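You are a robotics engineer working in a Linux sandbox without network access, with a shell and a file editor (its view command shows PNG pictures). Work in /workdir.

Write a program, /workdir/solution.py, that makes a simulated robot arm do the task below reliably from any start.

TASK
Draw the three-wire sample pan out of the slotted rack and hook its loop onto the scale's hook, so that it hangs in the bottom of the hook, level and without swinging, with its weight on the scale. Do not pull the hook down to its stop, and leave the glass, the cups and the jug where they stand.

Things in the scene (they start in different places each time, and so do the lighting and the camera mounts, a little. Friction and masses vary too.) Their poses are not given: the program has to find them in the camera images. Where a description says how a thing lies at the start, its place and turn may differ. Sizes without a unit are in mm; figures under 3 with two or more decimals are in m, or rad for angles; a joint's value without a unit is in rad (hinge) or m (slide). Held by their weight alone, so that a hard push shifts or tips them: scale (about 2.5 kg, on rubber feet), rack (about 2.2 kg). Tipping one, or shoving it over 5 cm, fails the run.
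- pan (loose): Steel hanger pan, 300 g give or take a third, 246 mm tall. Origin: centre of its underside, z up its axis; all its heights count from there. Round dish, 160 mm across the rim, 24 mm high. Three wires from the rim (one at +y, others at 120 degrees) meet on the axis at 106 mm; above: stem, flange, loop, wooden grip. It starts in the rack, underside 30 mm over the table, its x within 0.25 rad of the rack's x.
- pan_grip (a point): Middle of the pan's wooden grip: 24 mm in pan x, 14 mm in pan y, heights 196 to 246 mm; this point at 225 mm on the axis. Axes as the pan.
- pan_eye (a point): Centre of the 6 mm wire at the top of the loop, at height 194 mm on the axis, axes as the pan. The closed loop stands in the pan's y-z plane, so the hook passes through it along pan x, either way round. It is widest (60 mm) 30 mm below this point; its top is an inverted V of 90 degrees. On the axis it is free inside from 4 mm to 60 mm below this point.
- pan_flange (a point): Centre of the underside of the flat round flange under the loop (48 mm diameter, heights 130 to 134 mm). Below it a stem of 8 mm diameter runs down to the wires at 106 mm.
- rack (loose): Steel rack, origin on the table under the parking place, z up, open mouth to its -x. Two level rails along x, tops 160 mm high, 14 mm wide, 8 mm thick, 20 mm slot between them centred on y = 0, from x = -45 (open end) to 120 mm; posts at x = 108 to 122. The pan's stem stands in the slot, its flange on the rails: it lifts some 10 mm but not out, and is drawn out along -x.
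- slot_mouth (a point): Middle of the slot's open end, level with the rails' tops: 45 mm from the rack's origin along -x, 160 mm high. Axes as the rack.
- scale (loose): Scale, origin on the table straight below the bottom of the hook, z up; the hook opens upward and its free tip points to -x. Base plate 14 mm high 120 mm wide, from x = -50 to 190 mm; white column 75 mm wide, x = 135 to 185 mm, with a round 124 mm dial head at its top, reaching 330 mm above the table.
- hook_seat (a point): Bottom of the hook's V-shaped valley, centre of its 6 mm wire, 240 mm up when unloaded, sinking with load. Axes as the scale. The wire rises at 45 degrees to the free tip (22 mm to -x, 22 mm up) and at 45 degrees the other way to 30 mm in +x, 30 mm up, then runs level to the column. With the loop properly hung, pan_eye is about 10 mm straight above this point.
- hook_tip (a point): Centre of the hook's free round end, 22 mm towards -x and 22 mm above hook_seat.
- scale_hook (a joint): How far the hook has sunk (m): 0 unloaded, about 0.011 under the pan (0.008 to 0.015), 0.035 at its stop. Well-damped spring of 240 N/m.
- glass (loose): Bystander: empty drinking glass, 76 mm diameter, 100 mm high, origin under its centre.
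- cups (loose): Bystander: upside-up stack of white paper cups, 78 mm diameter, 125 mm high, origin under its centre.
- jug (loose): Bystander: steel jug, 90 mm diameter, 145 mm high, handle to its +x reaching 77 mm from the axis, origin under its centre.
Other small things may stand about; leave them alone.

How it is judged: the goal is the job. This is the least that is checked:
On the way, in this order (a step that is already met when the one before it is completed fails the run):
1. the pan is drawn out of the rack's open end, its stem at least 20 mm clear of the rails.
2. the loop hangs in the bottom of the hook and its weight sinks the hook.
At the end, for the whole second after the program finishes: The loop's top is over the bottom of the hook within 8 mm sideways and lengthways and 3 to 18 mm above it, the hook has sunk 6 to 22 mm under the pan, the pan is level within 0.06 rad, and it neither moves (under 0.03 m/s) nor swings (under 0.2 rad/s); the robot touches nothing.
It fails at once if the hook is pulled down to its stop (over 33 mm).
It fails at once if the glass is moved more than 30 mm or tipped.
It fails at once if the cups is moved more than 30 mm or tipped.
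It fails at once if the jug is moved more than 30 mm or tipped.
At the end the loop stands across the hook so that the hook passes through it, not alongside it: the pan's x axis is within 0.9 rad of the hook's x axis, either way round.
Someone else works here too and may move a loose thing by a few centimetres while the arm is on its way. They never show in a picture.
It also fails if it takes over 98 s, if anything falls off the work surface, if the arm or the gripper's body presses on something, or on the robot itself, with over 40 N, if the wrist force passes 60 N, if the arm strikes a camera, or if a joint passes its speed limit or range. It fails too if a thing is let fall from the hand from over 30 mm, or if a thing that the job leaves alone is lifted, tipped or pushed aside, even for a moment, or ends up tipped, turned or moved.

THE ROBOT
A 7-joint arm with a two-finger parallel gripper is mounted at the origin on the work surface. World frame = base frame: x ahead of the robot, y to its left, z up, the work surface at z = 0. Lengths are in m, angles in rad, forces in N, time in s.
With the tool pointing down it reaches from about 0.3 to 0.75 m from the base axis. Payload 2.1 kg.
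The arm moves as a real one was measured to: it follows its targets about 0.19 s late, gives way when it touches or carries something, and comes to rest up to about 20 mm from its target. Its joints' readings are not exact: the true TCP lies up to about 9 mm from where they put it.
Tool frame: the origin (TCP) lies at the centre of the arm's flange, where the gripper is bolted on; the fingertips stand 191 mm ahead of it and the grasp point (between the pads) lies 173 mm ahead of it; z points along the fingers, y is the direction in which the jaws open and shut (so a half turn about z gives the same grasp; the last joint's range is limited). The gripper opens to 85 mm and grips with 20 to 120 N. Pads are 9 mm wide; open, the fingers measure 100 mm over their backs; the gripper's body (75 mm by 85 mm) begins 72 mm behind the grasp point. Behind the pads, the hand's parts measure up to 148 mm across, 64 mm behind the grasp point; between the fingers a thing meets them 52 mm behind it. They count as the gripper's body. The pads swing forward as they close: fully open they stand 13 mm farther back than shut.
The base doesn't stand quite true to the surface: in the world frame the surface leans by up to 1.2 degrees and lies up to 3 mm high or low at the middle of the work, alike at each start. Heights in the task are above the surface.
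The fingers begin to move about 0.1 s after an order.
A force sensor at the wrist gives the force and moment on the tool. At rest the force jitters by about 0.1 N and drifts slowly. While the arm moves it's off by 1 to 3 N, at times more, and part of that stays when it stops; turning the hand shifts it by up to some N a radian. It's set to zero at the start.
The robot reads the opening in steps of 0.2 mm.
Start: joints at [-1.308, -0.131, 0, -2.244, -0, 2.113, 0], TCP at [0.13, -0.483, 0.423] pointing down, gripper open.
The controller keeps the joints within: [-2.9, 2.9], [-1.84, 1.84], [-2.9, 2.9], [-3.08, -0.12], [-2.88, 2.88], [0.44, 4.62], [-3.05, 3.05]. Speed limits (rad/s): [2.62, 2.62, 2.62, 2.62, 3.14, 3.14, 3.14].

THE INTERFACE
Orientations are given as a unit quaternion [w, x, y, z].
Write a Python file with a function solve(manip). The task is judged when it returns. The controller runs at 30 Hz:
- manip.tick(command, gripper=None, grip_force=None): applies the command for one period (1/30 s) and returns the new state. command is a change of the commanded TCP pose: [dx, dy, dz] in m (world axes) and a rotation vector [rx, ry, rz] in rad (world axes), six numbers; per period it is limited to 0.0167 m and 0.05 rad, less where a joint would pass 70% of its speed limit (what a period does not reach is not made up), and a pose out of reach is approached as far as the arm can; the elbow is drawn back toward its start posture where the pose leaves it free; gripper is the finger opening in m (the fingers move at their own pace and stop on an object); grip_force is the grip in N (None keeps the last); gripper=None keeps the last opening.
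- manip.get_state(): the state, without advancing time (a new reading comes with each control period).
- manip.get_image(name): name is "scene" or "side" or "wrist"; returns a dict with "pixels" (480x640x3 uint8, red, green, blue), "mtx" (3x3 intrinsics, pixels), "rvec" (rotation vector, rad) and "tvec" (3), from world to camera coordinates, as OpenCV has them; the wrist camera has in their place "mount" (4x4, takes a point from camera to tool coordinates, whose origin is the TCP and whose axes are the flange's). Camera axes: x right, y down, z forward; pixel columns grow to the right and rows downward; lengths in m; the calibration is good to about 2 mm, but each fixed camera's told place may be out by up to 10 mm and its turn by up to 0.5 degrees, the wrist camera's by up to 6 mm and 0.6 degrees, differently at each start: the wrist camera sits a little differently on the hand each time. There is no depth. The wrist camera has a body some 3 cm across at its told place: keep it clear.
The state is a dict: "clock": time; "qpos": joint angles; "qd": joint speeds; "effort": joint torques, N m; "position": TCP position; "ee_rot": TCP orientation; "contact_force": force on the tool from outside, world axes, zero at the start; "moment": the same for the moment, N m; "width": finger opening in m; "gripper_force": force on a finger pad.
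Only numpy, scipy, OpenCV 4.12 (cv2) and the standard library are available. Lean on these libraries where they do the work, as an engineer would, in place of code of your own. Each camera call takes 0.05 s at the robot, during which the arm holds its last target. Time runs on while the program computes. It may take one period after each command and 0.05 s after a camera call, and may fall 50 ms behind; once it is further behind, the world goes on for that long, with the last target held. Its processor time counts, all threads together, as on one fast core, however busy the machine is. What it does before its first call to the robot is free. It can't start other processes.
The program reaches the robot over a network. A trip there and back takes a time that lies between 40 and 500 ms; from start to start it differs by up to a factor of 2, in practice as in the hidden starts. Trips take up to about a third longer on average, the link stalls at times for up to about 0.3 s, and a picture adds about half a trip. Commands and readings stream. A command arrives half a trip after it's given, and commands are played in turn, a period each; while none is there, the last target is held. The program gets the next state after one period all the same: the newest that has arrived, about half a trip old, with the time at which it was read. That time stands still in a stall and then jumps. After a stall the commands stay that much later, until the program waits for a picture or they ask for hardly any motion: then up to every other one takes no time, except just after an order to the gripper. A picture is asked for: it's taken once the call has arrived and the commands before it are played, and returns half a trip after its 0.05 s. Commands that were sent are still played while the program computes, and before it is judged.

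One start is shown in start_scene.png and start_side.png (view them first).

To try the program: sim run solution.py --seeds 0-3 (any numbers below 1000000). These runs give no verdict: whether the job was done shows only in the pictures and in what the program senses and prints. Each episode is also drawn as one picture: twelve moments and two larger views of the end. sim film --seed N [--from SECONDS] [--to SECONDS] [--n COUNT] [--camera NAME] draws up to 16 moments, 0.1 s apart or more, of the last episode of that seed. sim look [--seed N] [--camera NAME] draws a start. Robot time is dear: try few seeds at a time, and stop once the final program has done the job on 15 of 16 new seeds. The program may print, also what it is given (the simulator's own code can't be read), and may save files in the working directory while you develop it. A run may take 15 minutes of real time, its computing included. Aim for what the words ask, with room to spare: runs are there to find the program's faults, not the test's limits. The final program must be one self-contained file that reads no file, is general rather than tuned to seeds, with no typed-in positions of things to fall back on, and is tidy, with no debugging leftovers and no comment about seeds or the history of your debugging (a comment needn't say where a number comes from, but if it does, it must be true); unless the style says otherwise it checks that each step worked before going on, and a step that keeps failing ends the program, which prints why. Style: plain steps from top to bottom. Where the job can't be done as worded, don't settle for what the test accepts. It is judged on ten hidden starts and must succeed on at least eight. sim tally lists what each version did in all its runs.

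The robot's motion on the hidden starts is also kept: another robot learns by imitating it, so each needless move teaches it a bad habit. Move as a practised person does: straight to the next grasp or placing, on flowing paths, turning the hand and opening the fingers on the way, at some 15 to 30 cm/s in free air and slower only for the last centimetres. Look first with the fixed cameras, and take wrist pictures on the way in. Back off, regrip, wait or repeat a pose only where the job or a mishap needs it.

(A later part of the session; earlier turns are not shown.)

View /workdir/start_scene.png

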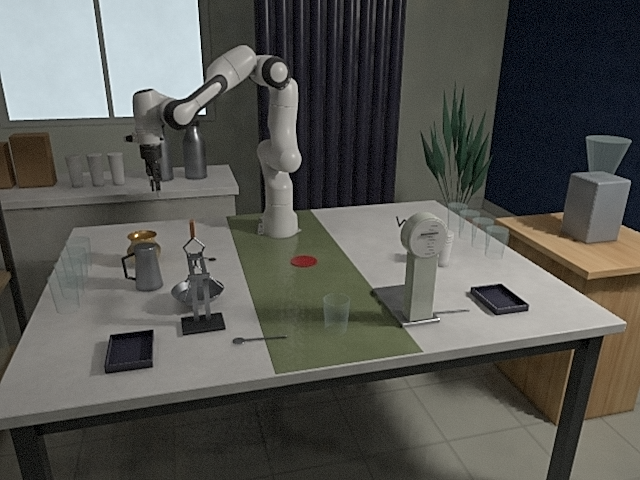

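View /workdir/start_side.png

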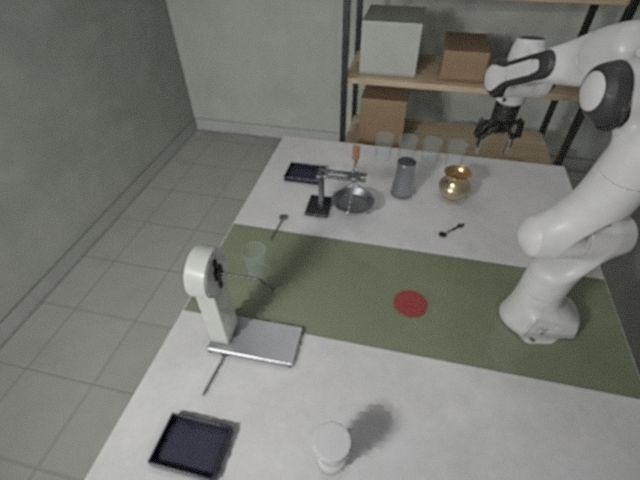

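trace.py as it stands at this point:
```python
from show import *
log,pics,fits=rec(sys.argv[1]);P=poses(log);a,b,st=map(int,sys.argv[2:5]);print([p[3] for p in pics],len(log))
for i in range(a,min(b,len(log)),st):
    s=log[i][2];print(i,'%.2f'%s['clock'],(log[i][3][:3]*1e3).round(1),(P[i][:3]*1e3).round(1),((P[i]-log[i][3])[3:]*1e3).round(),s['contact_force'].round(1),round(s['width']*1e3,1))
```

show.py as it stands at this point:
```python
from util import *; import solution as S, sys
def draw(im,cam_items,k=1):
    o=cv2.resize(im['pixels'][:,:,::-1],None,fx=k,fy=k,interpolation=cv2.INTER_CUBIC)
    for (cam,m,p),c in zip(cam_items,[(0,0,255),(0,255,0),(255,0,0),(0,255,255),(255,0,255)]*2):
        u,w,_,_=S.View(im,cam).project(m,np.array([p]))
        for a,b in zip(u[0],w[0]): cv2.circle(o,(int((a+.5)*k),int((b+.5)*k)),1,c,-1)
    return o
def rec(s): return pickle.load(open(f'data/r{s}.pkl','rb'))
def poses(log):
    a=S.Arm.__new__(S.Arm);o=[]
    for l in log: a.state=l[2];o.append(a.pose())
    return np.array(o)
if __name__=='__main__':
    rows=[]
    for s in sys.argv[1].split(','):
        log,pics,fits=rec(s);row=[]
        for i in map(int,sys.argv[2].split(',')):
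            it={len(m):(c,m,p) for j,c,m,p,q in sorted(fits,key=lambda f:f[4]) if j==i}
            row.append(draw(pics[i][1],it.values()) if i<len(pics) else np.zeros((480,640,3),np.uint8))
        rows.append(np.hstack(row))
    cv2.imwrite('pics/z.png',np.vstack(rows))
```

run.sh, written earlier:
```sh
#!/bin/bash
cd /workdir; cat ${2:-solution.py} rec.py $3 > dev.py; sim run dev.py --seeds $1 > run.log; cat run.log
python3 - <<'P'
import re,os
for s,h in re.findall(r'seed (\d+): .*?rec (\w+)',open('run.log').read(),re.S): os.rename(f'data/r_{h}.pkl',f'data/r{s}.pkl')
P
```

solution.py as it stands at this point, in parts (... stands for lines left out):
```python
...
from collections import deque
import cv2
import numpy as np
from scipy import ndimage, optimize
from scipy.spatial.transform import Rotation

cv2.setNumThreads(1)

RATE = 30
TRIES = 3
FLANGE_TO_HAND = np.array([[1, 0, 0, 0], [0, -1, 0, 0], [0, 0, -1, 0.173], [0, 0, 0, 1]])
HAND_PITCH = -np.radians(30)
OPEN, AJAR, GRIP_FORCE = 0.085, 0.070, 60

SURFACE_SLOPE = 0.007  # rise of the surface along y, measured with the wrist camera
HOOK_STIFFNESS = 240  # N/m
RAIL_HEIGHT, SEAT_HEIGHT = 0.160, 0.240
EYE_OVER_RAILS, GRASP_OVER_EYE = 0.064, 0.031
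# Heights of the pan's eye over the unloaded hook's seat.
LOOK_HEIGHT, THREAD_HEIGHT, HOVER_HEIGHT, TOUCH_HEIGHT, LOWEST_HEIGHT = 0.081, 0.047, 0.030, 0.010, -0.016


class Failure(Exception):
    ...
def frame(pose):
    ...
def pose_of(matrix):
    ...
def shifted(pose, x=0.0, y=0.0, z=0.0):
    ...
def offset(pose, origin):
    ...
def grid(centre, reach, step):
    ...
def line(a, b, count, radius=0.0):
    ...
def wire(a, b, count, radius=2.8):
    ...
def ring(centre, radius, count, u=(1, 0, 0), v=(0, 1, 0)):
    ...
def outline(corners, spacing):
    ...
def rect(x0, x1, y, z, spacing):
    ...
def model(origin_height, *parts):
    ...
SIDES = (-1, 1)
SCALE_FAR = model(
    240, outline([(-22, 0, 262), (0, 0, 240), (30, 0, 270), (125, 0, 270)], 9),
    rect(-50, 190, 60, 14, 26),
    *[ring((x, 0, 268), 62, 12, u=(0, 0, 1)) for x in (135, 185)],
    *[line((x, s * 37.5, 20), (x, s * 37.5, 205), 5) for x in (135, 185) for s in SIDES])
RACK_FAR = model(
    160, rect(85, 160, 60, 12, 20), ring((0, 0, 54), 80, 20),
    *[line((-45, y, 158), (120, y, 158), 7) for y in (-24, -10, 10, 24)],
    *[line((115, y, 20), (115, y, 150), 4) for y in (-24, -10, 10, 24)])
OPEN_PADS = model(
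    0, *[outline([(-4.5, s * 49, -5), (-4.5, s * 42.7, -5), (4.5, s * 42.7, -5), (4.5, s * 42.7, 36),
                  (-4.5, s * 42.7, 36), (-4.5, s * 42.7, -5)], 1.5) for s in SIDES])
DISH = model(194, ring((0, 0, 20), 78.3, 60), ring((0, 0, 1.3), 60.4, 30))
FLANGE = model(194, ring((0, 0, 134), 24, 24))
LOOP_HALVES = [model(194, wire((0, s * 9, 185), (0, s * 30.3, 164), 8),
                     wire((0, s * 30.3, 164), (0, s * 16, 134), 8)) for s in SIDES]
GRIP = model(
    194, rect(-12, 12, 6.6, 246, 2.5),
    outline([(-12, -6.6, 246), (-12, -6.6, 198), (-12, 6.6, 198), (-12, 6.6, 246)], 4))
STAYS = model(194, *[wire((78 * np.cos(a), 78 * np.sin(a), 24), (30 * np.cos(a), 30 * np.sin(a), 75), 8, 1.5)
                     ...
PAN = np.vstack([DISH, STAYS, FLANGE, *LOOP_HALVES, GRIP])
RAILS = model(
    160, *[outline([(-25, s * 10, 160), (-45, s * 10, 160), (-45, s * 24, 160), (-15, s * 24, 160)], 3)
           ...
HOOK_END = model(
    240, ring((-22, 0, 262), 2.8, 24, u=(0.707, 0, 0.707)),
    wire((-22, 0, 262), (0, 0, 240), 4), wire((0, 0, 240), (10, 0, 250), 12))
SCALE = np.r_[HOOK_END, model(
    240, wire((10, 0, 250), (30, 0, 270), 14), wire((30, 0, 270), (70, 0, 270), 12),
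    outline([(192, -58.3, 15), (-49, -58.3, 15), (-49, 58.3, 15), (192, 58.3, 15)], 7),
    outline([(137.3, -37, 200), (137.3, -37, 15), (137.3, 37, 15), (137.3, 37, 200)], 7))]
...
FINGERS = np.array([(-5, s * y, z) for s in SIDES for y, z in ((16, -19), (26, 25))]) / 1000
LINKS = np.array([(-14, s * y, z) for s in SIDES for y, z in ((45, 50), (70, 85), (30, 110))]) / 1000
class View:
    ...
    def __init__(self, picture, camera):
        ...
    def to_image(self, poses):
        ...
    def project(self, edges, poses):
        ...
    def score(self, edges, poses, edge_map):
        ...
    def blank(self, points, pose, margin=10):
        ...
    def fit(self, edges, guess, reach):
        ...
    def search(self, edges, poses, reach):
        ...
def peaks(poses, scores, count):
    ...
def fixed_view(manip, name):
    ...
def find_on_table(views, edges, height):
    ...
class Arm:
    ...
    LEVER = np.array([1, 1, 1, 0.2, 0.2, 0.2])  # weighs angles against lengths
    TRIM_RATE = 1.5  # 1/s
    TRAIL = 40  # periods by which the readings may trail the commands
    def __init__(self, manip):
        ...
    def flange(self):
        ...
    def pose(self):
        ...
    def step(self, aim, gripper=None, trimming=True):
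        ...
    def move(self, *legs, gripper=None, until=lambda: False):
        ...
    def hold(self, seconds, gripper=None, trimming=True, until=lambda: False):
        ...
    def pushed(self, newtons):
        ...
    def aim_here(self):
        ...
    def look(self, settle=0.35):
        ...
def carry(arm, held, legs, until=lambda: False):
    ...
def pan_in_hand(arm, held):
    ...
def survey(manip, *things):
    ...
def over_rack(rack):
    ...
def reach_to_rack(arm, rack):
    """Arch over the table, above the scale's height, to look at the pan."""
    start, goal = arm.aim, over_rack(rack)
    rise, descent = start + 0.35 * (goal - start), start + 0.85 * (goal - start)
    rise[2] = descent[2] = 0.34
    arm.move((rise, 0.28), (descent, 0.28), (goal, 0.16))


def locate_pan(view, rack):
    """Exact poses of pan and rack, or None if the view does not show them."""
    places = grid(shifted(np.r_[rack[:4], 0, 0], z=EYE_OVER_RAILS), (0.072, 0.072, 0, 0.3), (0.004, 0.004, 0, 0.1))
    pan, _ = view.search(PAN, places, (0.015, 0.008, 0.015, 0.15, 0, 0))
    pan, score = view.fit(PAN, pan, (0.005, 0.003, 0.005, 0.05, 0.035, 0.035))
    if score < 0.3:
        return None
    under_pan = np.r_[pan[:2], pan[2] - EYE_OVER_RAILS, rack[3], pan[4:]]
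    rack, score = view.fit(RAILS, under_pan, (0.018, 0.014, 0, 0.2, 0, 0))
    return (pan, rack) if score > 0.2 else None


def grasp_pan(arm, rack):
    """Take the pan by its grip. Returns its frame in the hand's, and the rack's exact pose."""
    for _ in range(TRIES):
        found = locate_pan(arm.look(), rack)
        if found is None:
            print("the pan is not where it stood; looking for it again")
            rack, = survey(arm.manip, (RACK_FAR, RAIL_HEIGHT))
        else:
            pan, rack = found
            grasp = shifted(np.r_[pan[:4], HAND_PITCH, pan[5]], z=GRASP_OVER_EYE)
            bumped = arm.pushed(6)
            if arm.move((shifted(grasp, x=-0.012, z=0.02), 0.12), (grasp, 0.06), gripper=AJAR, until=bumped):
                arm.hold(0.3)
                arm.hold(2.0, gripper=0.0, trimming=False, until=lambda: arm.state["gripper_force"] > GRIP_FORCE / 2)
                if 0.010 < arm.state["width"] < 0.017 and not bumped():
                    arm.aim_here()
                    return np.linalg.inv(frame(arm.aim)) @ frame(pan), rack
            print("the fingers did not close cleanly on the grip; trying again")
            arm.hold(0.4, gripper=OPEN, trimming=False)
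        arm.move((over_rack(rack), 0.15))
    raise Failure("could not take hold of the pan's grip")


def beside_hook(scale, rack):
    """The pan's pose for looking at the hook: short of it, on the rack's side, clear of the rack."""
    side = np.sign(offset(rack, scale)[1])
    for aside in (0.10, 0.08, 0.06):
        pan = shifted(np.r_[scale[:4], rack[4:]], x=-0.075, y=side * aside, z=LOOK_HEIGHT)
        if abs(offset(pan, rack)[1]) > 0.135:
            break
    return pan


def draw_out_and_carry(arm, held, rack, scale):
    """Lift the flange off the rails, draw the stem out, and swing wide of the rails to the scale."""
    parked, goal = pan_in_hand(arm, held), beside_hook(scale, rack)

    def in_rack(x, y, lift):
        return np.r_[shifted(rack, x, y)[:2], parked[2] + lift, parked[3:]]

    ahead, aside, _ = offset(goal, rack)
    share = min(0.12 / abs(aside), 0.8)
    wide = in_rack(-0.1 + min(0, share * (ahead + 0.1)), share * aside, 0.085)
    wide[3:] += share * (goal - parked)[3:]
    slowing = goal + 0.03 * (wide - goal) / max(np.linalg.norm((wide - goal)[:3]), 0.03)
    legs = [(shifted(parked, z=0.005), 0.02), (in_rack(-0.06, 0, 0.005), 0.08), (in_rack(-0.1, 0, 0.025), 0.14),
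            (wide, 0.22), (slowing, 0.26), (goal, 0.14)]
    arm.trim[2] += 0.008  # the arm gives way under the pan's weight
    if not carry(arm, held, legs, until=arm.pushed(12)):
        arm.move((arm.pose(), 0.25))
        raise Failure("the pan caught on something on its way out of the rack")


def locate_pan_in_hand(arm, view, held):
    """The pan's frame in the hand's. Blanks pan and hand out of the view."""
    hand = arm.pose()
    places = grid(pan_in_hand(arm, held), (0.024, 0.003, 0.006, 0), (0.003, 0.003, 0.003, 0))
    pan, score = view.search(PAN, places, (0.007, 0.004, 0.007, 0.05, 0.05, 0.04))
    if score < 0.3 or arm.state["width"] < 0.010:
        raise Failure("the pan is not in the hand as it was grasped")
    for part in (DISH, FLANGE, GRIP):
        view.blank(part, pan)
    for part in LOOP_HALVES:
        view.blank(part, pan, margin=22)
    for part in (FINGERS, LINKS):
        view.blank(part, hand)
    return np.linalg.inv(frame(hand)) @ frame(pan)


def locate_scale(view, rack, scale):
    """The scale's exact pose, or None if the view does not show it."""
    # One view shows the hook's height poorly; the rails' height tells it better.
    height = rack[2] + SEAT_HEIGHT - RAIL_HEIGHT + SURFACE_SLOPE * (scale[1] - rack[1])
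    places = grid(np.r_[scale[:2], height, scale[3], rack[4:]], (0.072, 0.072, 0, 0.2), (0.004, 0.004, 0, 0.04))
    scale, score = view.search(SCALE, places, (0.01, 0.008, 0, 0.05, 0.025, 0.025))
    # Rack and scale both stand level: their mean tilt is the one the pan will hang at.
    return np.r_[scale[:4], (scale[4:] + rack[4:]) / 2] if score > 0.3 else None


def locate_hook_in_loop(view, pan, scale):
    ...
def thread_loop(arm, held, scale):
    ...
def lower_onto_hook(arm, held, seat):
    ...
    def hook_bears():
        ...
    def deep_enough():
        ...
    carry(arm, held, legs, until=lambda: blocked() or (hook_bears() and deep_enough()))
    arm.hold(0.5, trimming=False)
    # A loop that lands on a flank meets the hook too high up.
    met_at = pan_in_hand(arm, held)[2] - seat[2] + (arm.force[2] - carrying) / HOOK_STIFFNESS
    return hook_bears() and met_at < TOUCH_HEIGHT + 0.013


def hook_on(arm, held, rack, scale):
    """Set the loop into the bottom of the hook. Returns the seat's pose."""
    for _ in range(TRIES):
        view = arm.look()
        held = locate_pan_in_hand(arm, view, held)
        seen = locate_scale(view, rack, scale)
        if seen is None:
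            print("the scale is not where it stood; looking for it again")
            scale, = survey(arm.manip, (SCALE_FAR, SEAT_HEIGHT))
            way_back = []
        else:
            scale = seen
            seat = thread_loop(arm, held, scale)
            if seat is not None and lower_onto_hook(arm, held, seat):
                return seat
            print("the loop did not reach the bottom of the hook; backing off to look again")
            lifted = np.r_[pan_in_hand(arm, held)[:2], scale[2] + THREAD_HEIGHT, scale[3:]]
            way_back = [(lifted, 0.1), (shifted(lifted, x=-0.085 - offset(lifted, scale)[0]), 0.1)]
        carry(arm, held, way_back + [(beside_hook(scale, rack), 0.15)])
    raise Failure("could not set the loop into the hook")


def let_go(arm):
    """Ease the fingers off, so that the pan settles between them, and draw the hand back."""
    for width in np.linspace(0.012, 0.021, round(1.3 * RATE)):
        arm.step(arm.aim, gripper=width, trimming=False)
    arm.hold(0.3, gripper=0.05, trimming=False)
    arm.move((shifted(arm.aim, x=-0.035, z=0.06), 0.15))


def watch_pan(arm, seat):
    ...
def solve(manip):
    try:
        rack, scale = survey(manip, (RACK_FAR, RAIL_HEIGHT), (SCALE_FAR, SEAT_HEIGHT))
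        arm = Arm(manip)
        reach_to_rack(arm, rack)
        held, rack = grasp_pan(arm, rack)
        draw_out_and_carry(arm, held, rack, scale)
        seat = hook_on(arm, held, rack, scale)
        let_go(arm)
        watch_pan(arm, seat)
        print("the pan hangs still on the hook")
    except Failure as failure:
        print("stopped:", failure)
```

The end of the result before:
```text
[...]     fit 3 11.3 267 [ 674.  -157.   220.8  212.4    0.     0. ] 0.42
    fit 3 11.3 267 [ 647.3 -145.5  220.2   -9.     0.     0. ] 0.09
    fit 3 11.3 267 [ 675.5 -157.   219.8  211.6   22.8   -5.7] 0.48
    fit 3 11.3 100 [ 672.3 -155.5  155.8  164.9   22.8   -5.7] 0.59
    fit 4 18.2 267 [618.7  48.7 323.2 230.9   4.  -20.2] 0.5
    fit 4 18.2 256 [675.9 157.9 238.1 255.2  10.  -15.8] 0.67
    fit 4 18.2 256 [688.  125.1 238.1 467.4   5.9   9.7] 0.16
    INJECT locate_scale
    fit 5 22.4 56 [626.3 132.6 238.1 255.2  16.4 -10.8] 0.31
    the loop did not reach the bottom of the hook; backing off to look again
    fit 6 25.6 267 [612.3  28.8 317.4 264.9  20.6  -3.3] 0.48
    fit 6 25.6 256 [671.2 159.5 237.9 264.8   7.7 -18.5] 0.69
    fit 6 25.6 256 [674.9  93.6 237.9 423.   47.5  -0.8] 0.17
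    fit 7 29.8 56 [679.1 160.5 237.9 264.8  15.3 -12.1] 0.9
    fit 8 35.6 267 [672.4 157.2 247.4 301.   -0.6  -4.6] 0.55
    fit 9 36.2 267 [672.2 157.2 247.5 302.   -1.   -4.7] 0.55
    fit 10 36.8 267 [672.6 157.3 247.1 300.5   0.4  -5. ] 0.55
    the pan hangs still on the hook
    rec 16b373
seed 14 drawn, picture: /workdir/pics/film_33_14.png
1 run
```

```bash
cd /workdir; python3 trace.py 7 135 290 6; python3 trace.py 8 400 600 7; python3 - <<'E'
from show import *
o=[]
for s,i in((7,2),(7,3),(8,3),(14,3),(14,5),(14,10)):
    log,pics,fits=rec(s);it={len(m):(c,m,p) for j,c,m,p,q in sorted(fits,key=lambda f:f[4]) if j==i};o.append(draw(pics[i][1],it.values()))
cv2.imwrite('pics/z.png',np.vstack([np.hstack(o[:3]),np.hstack(o[3:])]))
E
```

View /workdir/pics/z.png

```text
[0, 0, 101, 305] 305
135 6.87 [ 593.1 -192.9  261.9] [ 564.2 -208.7  296.6] [121.  -4.  -8.] [-4.2  0.5 -0.2] 70.1
141 7.06 [ 598.2 -192.2  253.5] [ 578.1 -201.   283.8] [76. -7. -2.] [-5.1  0.9  0.3] 70.1
147 7.22 [ 600.  -191.9  250.5] [ 587.2 -195.7  273.1] [43. -6.  2.] [-3.9  0.9  0.3] 70.1
153 7.45 [ 600.1 -191.9  250.3] [ 593.3 -192.8  260.1] [22. -2.  5.] [-3.7  0.8 -0.8] 70.1
159 7.67 [ 600.1 -191.9  250.3] [ 595.1 -193.2  252.4] [13.  3.  6.] [-3.6  1.4 -0.8] 70.1
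165 7.87 [ 600.1 -191.9  250.3] [ 596.  -193.2  251.4] [4. 3. 7.] [-3.6  1.3 -0.2] 70.1
171 8.06 [ 600.1 -191.9  250.3] [ 596.7 -193.1  251.9] [-3.  3.  6.] [-3.9  1.1 -0.3] 70.1
177 8.27 [ 600.1 -191.9  250.3] [ 597.6 -193.4  252.9] [-6.  1.  3.] [-3.7 -0.3  0.4] 46.7
183 8.45 [ 600.1 -191.9  250.3] [ 598.9 -194.6  254.5] [-6. -4. -1.] [-3.6 -0.2  0.8] 19.2
189 8.67 [ 599.3 -195.3  255.2] [ 599.8 -194.5  254.8] [-2.  0.  2.] [-4.   0.2  0.6] 12.8
195 8.85 [ 599.2 -195.3  256.5] [ 599.8 -194.5  254.8] [-2.  0.  2.] [-3.9  0.1  0.5] 12.8
201 9.07 [ 596.1 -196.   259. ] [ 599.9 -194.6  255. ] [-2.  2. -1.] [-3.5  0.8 -2.4] 12.8
207 9.25 [ 584.8 -198.4  260.1] [ 600.  -194.5  255. ] [-2.  4. -2.] [-3.5  0.9 -2.7] 12.8
213 9.45 [ 569.4 -201.7  260.1] [ 599.9 -194.5  255.1] [-2.  4. -2.] [-3.8  1.2 -2.9] 12.8
219 9.64 [ 553.7 -205.   260.2] [ 599.4 -196.4  255.3] [-5.  4. -3.] [-3.6  1.9 -3.2] 12.8
225 9.86 [ 536.3 -208.8  262.8] [ 592.6 -203.2  255.4] [-19.   6.  -1.] [-2.7  1.8 -3.2] 12.8
231 10.07 [ 514.8 -212.3  272.1] [ 576.9 -208.1  255.5] [-29.  11.   0.] [-3.5  0.8 -4.3] 12.8
237 10.27 [ 494.6 -201.2  287.1] [ 559.6 -211.7  255.9] [-12.  16.  -2.] [-3.3  1.4 -3.8] 12.8
243 10.47 [ 479.3 -169.9  305.5] [ 541.2 -214.1  260.7] [22. 17.  0.] [-2.8  0.7 -4.6] 12.8
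249 10.67 [ 465.  -133.4  324.4] [ 522.2 -210.7  274.7] [54.  6. 12.] [-4.3  0.7 -3.4] 12.8
255 10.87 [449.3 -93.5 338.3] [ 504.9 -191.1  294.6] [106.  -6.  12.] [-4.  -0.  -3.3] 12.8
261 11.07 [431.4 -47.8 344.3] [ 491.3 -151.   316.6] [135. -13.  18.] [-3.2  2.  -4.1] 12.8
267 11.25 [412.8  -0.3 347.8] [ 476.9 -112.   333.9] [158. -15.  21.] [-5.   0.8 -2.3] 12.8
273 11.37 [394.3  47.  351.3] [465.9 -88.7 341.3] [183. -12.  21.] [-4.1  1.9 -4.3] 12.8
279 11.67 [377.9  89.  354.4] [434.4 -21.6 347.7] [153.   5.  15.] [-4.2  2.4 -3.5] 12.8
285 11.82 [368.  114.3 356.3] [421.9   0.2 349.6] [161.   1.   4.] [-4.1  2.9 -3.9] 12.8
[0, 0, 122, 314, 411, 575, 667, 845, 845, 845] 845
400 17.27 [ 458.1 -245.8  309.9] [ 449.1 -244.2  319.3] [ 1. -2.  2.] [ 5.6  1.2 -0.8] 11.0
407 17.46 [ 458.1 -245.8  309.9] [ 453.8 -244.7  314.1] [ 3. -3.  2.] [ 5.4  0.7 -0.9] 11.0
414 18.38 [ 458.2 -245.7  309.8] [ 457.8 -249.6  309.3] [ 5.  0. -5.] [ 5.8  1.2 -1.1] 11.0
421 18.60 [ 460.9 -244.6  309.3] [ 457.7 -249.7  309.2] [ 5.  1. -5.] [ 5.7  1.2 -1. ] 11.0
428 18.82 [ 467.4 -241.9  307.9] [ 457.9 -249.5  309.5] [ 4. -0. -5.] [ 5.8  1.3 -1.2] 11.0
435 19.08 [ 471.7 -240.2  304.1] [ 459.5 -247.4  309.9] [ 3. -2. -4.] [ 5.3  1.1 -0.9] 11.0
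442 19.30 [ 472.2 -240.   297.5] [ 463.6 -243.1  309.3] [ 1. -1.  1.] [ 5.6  0.9 -0.8] 11.0
449 19.55 [ 472.2 -240.   291.1] [ 469.6 -238.8  306.6] [0. 1. 3.] [ 6.1  0.9 -1.3] 11.0
456 19.77 [ 472.2 -240.   286.7] [ 471.3 -238.7  302.2] [-1.  3.  5.] [4.2 1.  0.3] 11.0
463 20.02 [ 472.2 -240.   283.2] [ 472.4 -240.6  298.9] [-1. -0.  4.] [4.5 1.3 1. ] 11.0
470 20.24 [ 472.2 -240.   281.7] [ 474.3 -241.3  296.3] [-1. -3.  3.] [3.9 1.5 1.6] 11.0
477 20.48 [ 472.2 -240.   281.7] [ 474.5 -241.3  293.9] [-0. -3.  5.] [2.6 1.8 2.2] 11.0
484 20.72 [ 472.2 -240.   281.9] [ 474.4 -241.2  292.1] [ 0. -4.  4.] [2.8 2.  2.5] 11.0
491 20.93 [ 472.5 -240.2  288.4] [ 474.5 -241.2  292.3] [ 0. -4.  3.] [2.8 2.3 2.7] 11.0
498 21.18 [ 473.3 -240.6  308. ] [ 474.4 -241.1  292.2] [ 0. -4.  2.] [3.1 2.  2.5] 11.0
505 21.36 [ 467.  -242.5  323.9] [ 474.5 -241.1  292.7] [ 2. -3. -1.] [2.6 2.5 2.2] 11.0
512 21.63 [ 447.3 -246.9  326.9] [ 475.3 -241.   296.9] [  9.  -4. -10.] [1.3 3.  0.3] 11.0
519 21.86 [ 424.5 -251.8  326.9] [ 476.7 -243.7  312.7] [ 22. -13. -22.] [ 5.4  1.1 -0.5] 11.0
526 22.11 [ 401.7 -256.8  326.9] [ 466. -252.  324.] [ 20. -13. -26.] [ 5.1  0.8 -1.4] 11.0
533 22.35 [ 381.4 -256.7  328.4] [ 445.6 -258.5  327. ] [  1.  -5. -15.] [ 6.1  0.9 -1. ] 11.0
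540 22.57 [ 371.8 -235.3  336.2] [ 422.6 -262.1  327.2] [-18.   4.  -2.] [ 6.1  1.1 -1.2] 11.0
547 22.78 [ 367.8 -202.8  347.4] [ 402.1 -263.3  328.3] [-29.  11.  10.] [ 5.8 -0.4 -1.7] 11.0
554 23.04 [ 364.5 -174.3  357.2] [ 384.8 -250.2  333.7] [-20.   8.  19.] [ 4.9  0.  -2.5] 11.0
561 23.26 [ 363.4 -164.3  360.6] [ 380.4 -220.   343.9] [13.  2. 14.] [ 5.4  1.6 -0.7] 11.0
568 23.51 [ 363.3 -163.9  360.7] [ 376.1 -182.2  356.5] [31. -1.  7.] [ 6.4  1.5 -1. ] 11.0
575 24.75 [ 363.3 -163.9  360.7] [ 363.5 -159.4  359.8] [19. -7.  1.] [ 5.8  1.  -1.1] 11.0
582 24.98 [ 364.5 -168.6  359. ] [ 363.5 -159.4  359.8] [20. -7.  1.] [ 5.6  1.1 -1. ] 11.0
589 25.21 [ 370.3 -191.5  350.6] [ 363.5 -159.5  359.8] [27. -9.  1.] [ 5.5  1.2 -1. ] 11.0
596 25.46 [ 378.3 -223.   339. ] [ 362.3 -161.4  359.4] [32. -8. -1.] [ 6.   1.7 -1.3] 11.0
```

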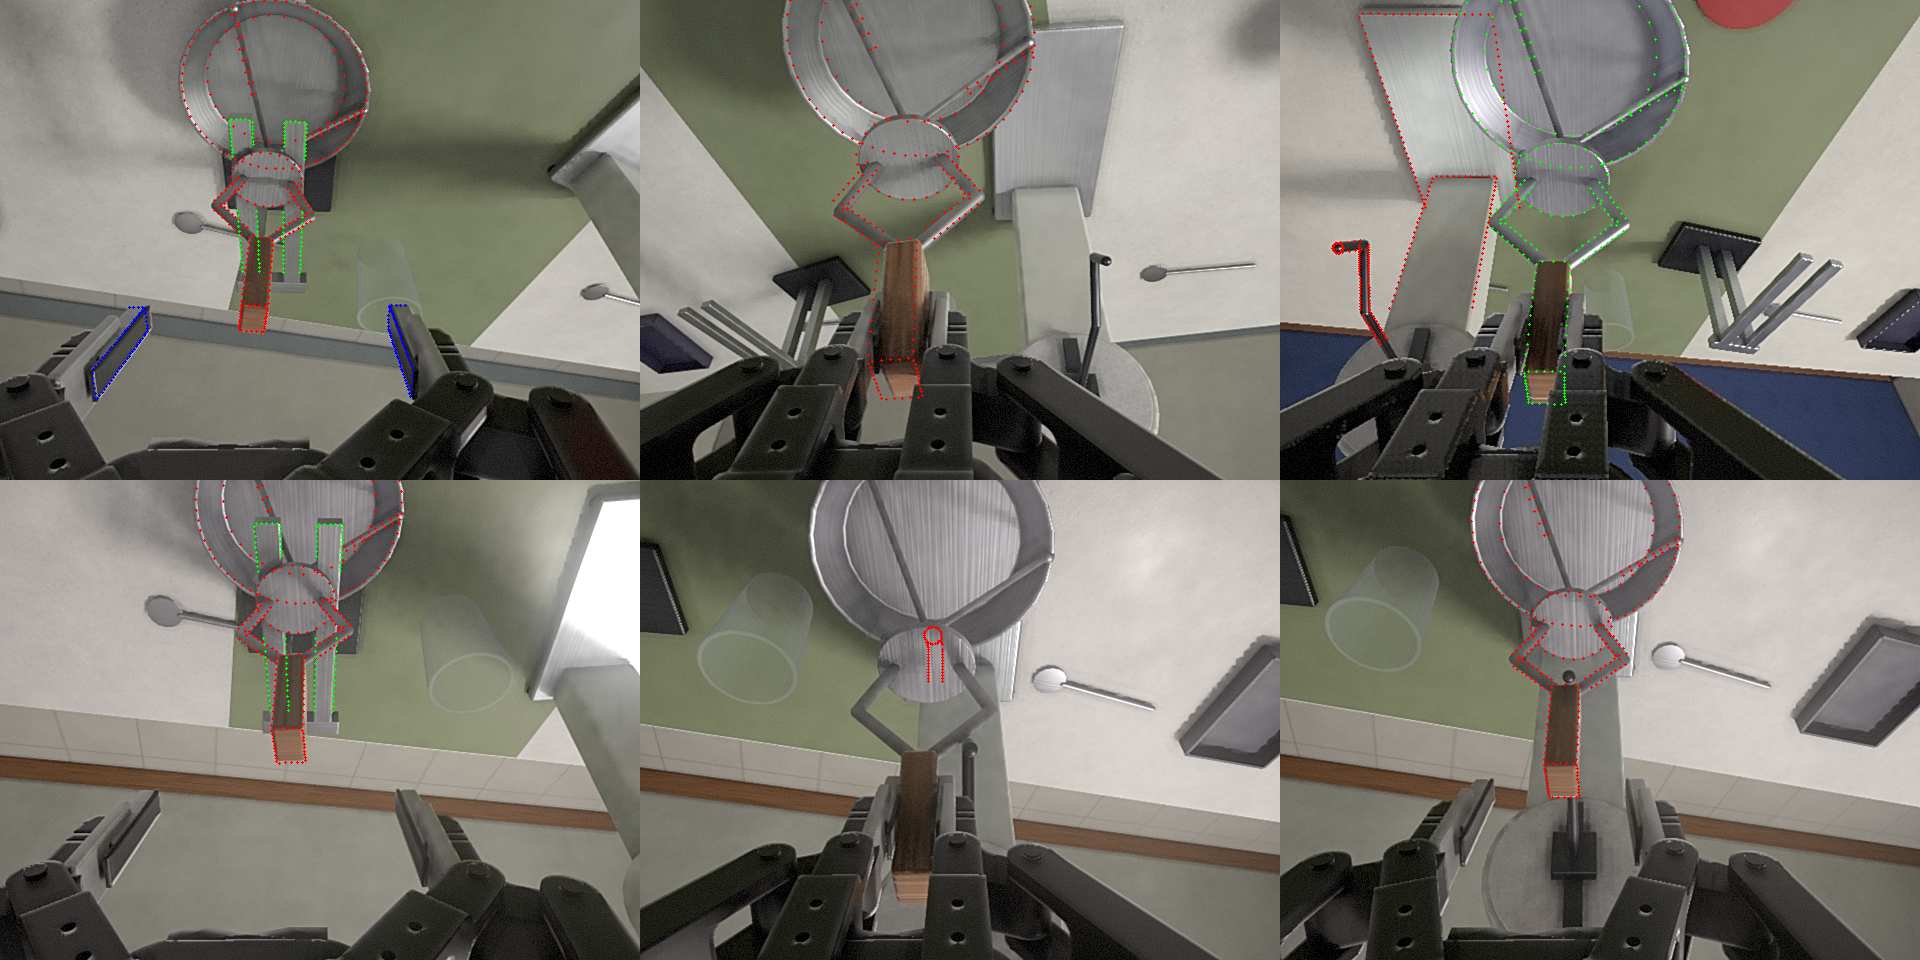

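```bash
cd /workdir; python3 - <<'E'
from show import *; from solution import *
for s in (0,1,2,3,4,5,6,8,11,12,13,14):
    log,pics,fits=rec(s);P=poses(log);gf=np.array([l[2]['gripper_force'] for l in log]);w=np.array([l[2]['width'] for l in log])
    on=np.flatnonzero(gf>30);i0=on[-1]
    while gf[i0-1]>30:i0-=1
    g=P[i0+2];i2=[j for j,p in enumerate(pics) if p[3]>i0][0]
    i2=max(f[0] for f in fits if 230<len(f[2])<260)
    a=Arm.__new__(Arm);a.state=pics[i2][2];f=max([f for f in fits if f[0]==i2 and len(f[2])>260],key=lambda f:f[4]);held=np.linalg.inv(frame(a.pose()))@frame(f[3])
    z=(frame(g)@held)[2,3];e=on[-1]-8;F3=pics[i2+1][2]['contact_force'][2];rise=log[e][2]['contact_force'][2]-F3;W=log[-1][2]['contact_force'][2]-F3
    hung=fits[-1][3];dy=hung[1]-g[1];rk=[f for f in fits if len(f[2])==100][-1][3]
    print(s,'dy %.2f'%dy,'eye parked: by hand %.1f by P1 %.1f'%(z*1e3,rk[2]*1e3+64),'| seat by contact %.1f by hung %.1f'%((frame(P[e])@held)[2,3]*1e3+rise/.24-10,hung[2]*1e3-10+W/.24),'| hand+16 %.1f'%(z*1e3+16+7*dy),'W %.1f'%W,'Fx %.1f'%(log[e][2]['contact_force'][0]-pics[i2+1][2]['contact_force'][0]))
E
```

```text
0 dy -0.50 eye parked: by hand 223.6 by P1 224.9 | seat by contact 243.3 by hung 231.6 | hand+16 236.1 W 1.5 Fx -1.4
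1 dy 0.51 eye parked: by hand 218.8 by P1 222.8 | seat by contact 251.8 by hung 242.3 | hand+16 238.3 W 2.9 Fx -3.9
2 dy -0.36 eye parked: by hand 225.6 by P1 227.2 | seat by contact 247.4 by hung 239.2 | hand+16 239.1 W 3.8 Fx -2.1
3 dy 0.64 eye parked: by hand 220.5 by P1 225.0 | seat by contact 256.8 by hung 241.0 | hand+16 241.0 W 2.5 Fx -1.3
4 dy -0.55 eye parked: by hand 226.5 by P1 228.8 | seat by contact 244.2 by hung 239.6 | hand+16 238.7 W 2.8 Fx -1.4
5 dy 0.48 eye parked: by hand 223.0 by P1 225.2 | seat by contact 248.4 by hung 249.2 | hand+16 242.4 W 3.7 Fx -1.4
6 dy -0.48 eye parked: by hand 227.4 by P1 228.2 | seat by contact 246.9 by hung 239.8 | hand+16 240.0 W 2.5 Fx -0.8
8 dy -0.39 eye parked: by hand 225.1 by P1 228.8 | seat by contact 244.0 by hung 244.5 | hand+16 238.4 W 3.4 Fx 0.3
11 dy -0.42 eye parked: by hand 229.0 by P1 228.9 | seat by contact 246.9 by hung 246.6 | hand+16 242.1 W 3.7 Fx 0.9
12 dy 0.29 eye parked: by hand 224.8 by P1 222.2 | seat by contact 249.7 by hung 248.3 | hand+16 242.8 W 3.9 Fx -1.2
13 dy 0.33 eye parked: by hand 224.3 by P1 224.8 | seat by contact 255.6 by hung 250.6 | hand+16 242.6 W 4.4 Fx -2.7
14 dy 0.32 eye parked: by hand 222.9 by P1 219.8 | seat by contact 252.6 by hung 247.8 | hand+16 241.1 W 2.6 Fx -5.3
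```

```bash
cd /workdir; python3 - <<'E'
s=open('solution.py').read()
def rep(a,b):
    global s
    assert s.count(a)==1,a
    s=s.replace(a,b)
rep("OPEN, AJAR, GRIP_FORCE = 0.085, 0.070, 60","OPEN, AJAR, GRIP_FORCE = 0.085, 0.050, 60")
rep("gripper=0.05,","gripper=AJAR,")
rep("HOOK_STIFFNESS =","LOAD_SAG = 0.004  # allowance for the pan sinking, unseen by the joints, once it is lifted\nHOOK_STIFFNESS =")
a=s.index("def grasp_pan");b=s.index("def beside_hook")
s=s[:a]+'''def close_on_grip(arm):
    bumped = arm.pushed(6)
    arm.hold(2.0, gripper=0.0, trimming=False, until=lambda: arm.state["gripper_force"] > GRIP_FORCE / 2)
    return 0.0115 < arm.state["width"] < 0.016 and not bumped()


def grasp_pan(arm, rack):
    """Look and move in until the grip is seen between the pads, then close on it.

    Returns the pan's frame in the hand's, and the rack's exact pose.
    """
    for _ in range(2 * TRIES):
        found = locate_pan(arm.look(), rack)
        if found is None:
            print("the pan is not where it stood; looking for it again")
            arm.move((over_rack(rack), 0.15))
            rack, = survey(arm.manip, (RACK_FAR, RAIL_HEIGHT))
            arm.move((over_rack(rack), 0.15))
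            continue
        pan, rack = found
        grasp = shifted(np.r_[pan[:4], HAND_PITCH, pan[5]], z=GRASP_OVER_EYE)
        miss = offset(arm.pose(), grasp)
        if np.any(np.abs(miss) > (0.010, 0.007, 0.012)):
            way_in = [(shifted(grasp, x=-0.012, z=0.02), 0.12)] if miss[2] > 0.03 else []
            if arm.move(*way_in, (grasp, 0.06), until=arm.pushed(6)):
                continue
        elif close_on_grip(arm):
            arm.aim_here()
            return np.linalg.inv(frame(arm.aim)) @ frame(pan), rack
        print("the fingers did not meet the grip cleanly; trying again")
        arm.hold(0.3, gripper=OPEN, trimming=False)
        arm.move((over_rack(rack), 0.15))
    raise Failure("could not take hold of the pan's grip")


'''+s[b:]
rep('''def locate_scale(view, rack, scale):
    """The scale's exact pose, or None if the view does not show it."""
    # One view shows the hook's height poorly; the rails' height tells it better.
    height = rack[2] + SEAT_HEIGHT - RAIL_HEIGHT + SURFACE_SLOPE * (scale[1] - rack[1])
''','''def locate_scale(view, rack, scale, parked_height):
    """The scale's exact pose, or None if the view does not show it."""
    # One view shows the hook's height poorly; the height at which the pan's eye was parked tells it better.
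    height = parked_height - EYE_OVER_RAILS - RAIL_HEIGHT + SEAT_HEIGHT + SURFACE_SLOPE * (scale[1] - rack[1])
''')
rep("def hook_on(arm, held, rack, scale):","def hook_on(arm, held, hand_at_grasp, rack, scale):")
rep("locate_scale(view, rack, scale)\n","locate_scale(view, rack, scale, (frame(hand_at_grasp) @ held)[2, 3] + LOAD_SAG)\n")
rep("        draw_out_and_carry(arm, held, rack, scale)\n","        hand_at_grasp = arm.aim\n        draw_out_and_carry(arm, held, rack, scale)\n")
rep("hook_on(arm, held, rack, scale)\n","hook_on(arm, held, hand_at_grasp, rack, scale)\n")
rep('''    places = grid(pan_in_hand(arm, held), (0.024, 0.003, 0.006, 0), (0.003, 0.003, 0.003, 0))
    pan, score = view.search(PAN, places, (0.007, 0.004, 0.007, 0.05, 0.05, 0.04))
''','''    places = grid(pan_in_hand(arm, held), (0.024, 0.024, 0.006, 0.1), (0.003, 0.003, 0.003, 0.1))
    pan, score = view.search(PAN, places, (0.007, 0.005, 0.007, 0.12, 0.05, 0.06))
''')
open('solution.py','w').write(s)
E
cat > inj.py <<E
def _once(name,fn):
    orig=globals()[name];n=[0]
    def w(*a):
        r=orig(*a);n[0]+=1
        if n[0]==1 and r is not None: print('INJECT',name);return fn(r)
        return r
    globals()[name]=w
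_once('locate_pan',lambda r:(shifted(r[0],y=.025),shifted(r[1],y=.025)));_once('locate_scale',lambda r:shifted(r,y=.025))
E
./run.sh 7 solution.py inj.py | grep -v " 140 "; ./run.sh 9-10 | grep -v " 140 "; python3 show.py 7,9,10 2,3,4
```

View /workdir/pics/z.png

```text
seed 7: ran (32.24 s, 3.15 s of it while the program computed)
  peaks (forces smoothed over 0.04 s; joint_speed as a share of its limit): {'wrist_N': 3.49, 'joint_speed': 0.31}
  printed:
    survey [ 590. -203.  160.  300.    0.    0.] [ 461.  207.  240. -210.    0.    0.]
    fit 2 5.7 267 [ 601.9 -217.1  220.7  109.8    0.     0. ] 0.53
    fit 2 5.7 267 [ 598.9 -198.9  218.9  684.7    0.     0. ] 0.12
    fit 2 5.7 267 [ 602.8 -216.9  219.9  117.7    5.6   -7.4] 0.58
    fit 2 5.7 100 [ 601.9 -215.8  155.9  232.     5.6   -7.4] 0.42
    INJECT locate_pan
    fit 3 8.7 267 [ 599.8 -214.   222.1   94.4    0.     0. ] 0.38
    fit 3 8.7 267 [ 624.2 -231.7  209.7  160.6    0.     0. ] 0.15
    fit 3 8.7 267 [ 599.3 -213.9  222.4  106.6    5.1  -11.9] 0.49
    fit 3 8.7 100 [ 599.6 -213.4  158.4  238.7    5.1  -11.9] 0.6
    fit 4 10.9 267 [ 597.4 -214.3  221.9  140.7    0.     0. ] 0.41
    fit 4 10.9 267 [ 629.7 -202.3  224.1  136.6    0.     0. ] 0.09
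    fit 4 10.9 267 [ 598.6 -214.7  220.9  116.2    5.   -10.3] 0.53
    fit 4 10.9 100 [ 598.8 -214.1  156.9  242.7    5.   -10.3] 0.6
    fit 5 16.9 267 [ 357.3  119.8  321.2 -256.4  -10.   -45.3] 0.42
    fit 5 16.9 267 [ 361.9  129.2  317.5 -203.5  -13.2  -94.6] 0.25
    fit 5 16.9 256 [ 466.5  192.5  244.9 -181.7    6.     0.8] 0.77
    fit 5 16.9 256 [ 419.2  193.7  244.9 -140.1  -18.3    2.2] 0.29
    INJECT locate_scale
    fit 6 21.1 56 [ 466.3  194.2  244.9 -181.7    5.5   -4.7] 0.59
    fit 7 28.4 267 [ 469.6  195.   245.3 -170.    -5.   -14.3] 0.52
    fit 8 28.9 267 [ 468.3  195.4  247.  -184.8  -21.4  -13.2] 0.52
    fit 9 29.5 267 [ 470.2  194.7  245.1 -166.8   -6.5  -14.6] 0.52
    fit 10 30.1 267 [ 469.6  194.9  245.6 -168.7   -7.5  -15.8] 0.51
    fit 11 30.7 267 [ 469.5  194.8  245.7 -170.9   -7.9  -16.2] 0.52
    the pan hangs still on the hook
    rec 74707f
seed 7 drawn, picture: /workdir/pics/film_34_7.png
1 run
seed 9: ran (26.42 s, 1.44 s of it while the program computed)
  peaks (forces smoothed over 0.04 s; joint_speed as a share of its limit): {'wrist_N': 4.11, 'joint_speed': 0.27}
  printed:
    survey [ 507. -286.  160.  300.    0.    0.] [605. 345. 240. 190.   0.   0.]
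    fit 2 4.9 267 [ 513.5 -297.3  225.1   92.3    0.     0. ] 0.43
    fit 2 4.9 267 [ 514.1 -281.4  210.2  265.     0.     0. ] 0.14
    fit 2 4.9 267 [ 516.5 -297.2  222.3   67.8   10.5  -20. ] 0.57
    fit 2 4.9 100 [ 516.2 -297.3  158.3  318.2   10.5  -20. ] 0.59
    fit 3 7.6 267 [ 514.6 -295.   222.8   58.8    0.     0. ] 0.32
    fit 3 7.6 267 [ 524.2 -300.4  210.6  609.5    0.     0. ] 0.15
    fit 3 7.6 267 [ 515.9 -294.6  221.9   66.2   20.6  -16.4] 0.51
    fit 3 7.6 100 [ 515.7 -295.1  157.9  314.4   20.6  -16.4] 0.71
    fit 4 14.1 267 [548.8 217.3 322.  194.8  14.1   0.6] 0.47
    fit 4 14.1 267 [542.6 228.7 322.2 193.7  -1.2 -59.6] 0.25
    fit 4 14.1 256 [607.3 338.1 247.5 223.    2.4  -8.3] 0.65
    fit 4 14.1 256 [541.1 296.6 247.5 225.    5.  -17.6] 0.16
    fit 5 18.0 56 [611.5 339.5 247.5 223.   11.5 -12.3] 0.74
    fit 6 23.8 267 [612.3 337.6 245.2 201.5  -0.2   6.6] 0.51
    fit 7 24.3 267 [612.3 337.6 245.7 201.    1.4   6.7] 0.51
    fit 8 24.8 267 [612.5 337.7 245.6 201.2   1.3   6.2] 0.52
    the pan hangs still on the hook
    rec 857df6
seed 10: ran (29.41 s, 1.88 s of it while the program computed)
  peaks (forces smoothed over 0.04 s; joint_speed as a share of its limit): {'wrist_N': 3.1, 'joint_speed': 0.23}
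  printed:
    survey [645. 134. 160. 260.   0.   0.] [ 532. -342.  240. -240.    0.    0.]
    fit 2 6.9 267 [654.6 125.4 227.2 276.1   0.    0. ] 0.45
    fit 2 6.9 267 [575.3 132.6 209.1 254.2   0.    0. ] 0.12
    fit 2 6.9 267 [653.2 125.5 228.5 294.9   0.9 -18.8] 0.61
    fit 2 6.9 100 [646.6 121.4 164.5 252.2   0.9 -18.8] 0.54
    fit 3 9.8 267 [651.7 127.6 226.2 311.8   0.    0. ] 0.4
    fit 3 9.8 267 [650.7 132.  225.4 423.3   0.    0. ] 0.17
    fit 3 9.8 267 [651.6 127.5 226.4 282.7  -2.6 -15.5] 0.51
    fit 3 9.8 100 [645.5 123.8 162.4 253.   -2.6 -15.5] 0.57
    fit 4 15.7 267 [ 477.  -217.7  315.5 -213.5    2.1  -34. ] 0.55
    fit 4 15.7 267 [ 483.1 -235.4  315.9 -335.3   48.3   35.4] 0.2
    fit 4 15.7 256 [ 542.6 -361.9  243.1 -233.3   12.3  -14.4] 0.59
    fit 4 15.7 256 [ 578.6 -364.6  243.1 -370.7   -6.7  -26.9] 0.26
    fit 5 20.1 56 [ 536.4 -358.8  243.1 -233.3    4.8  -14.9] 1.1
    fit 6 26.6 267 [ 539.4 -362.2  239.3 -233.1    6.9  -12.4] 0.57
    fit 7 27.2 267 [ 538.6 -361.7  240.6 -234.4    6.8  -10.1] 0.57
    fit 8 27.9 267 [ 538.6 -361.7  240.5 -233.9    6.4  -10.9] 0.56
    the pan hangs still on the hook
    rec 0962e4
seed 9 drawn, picture: /workdir/pics/film_36_9.png
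seed 10 drawn, picture: /workdir/pics/film_36_10.png
2 run
```

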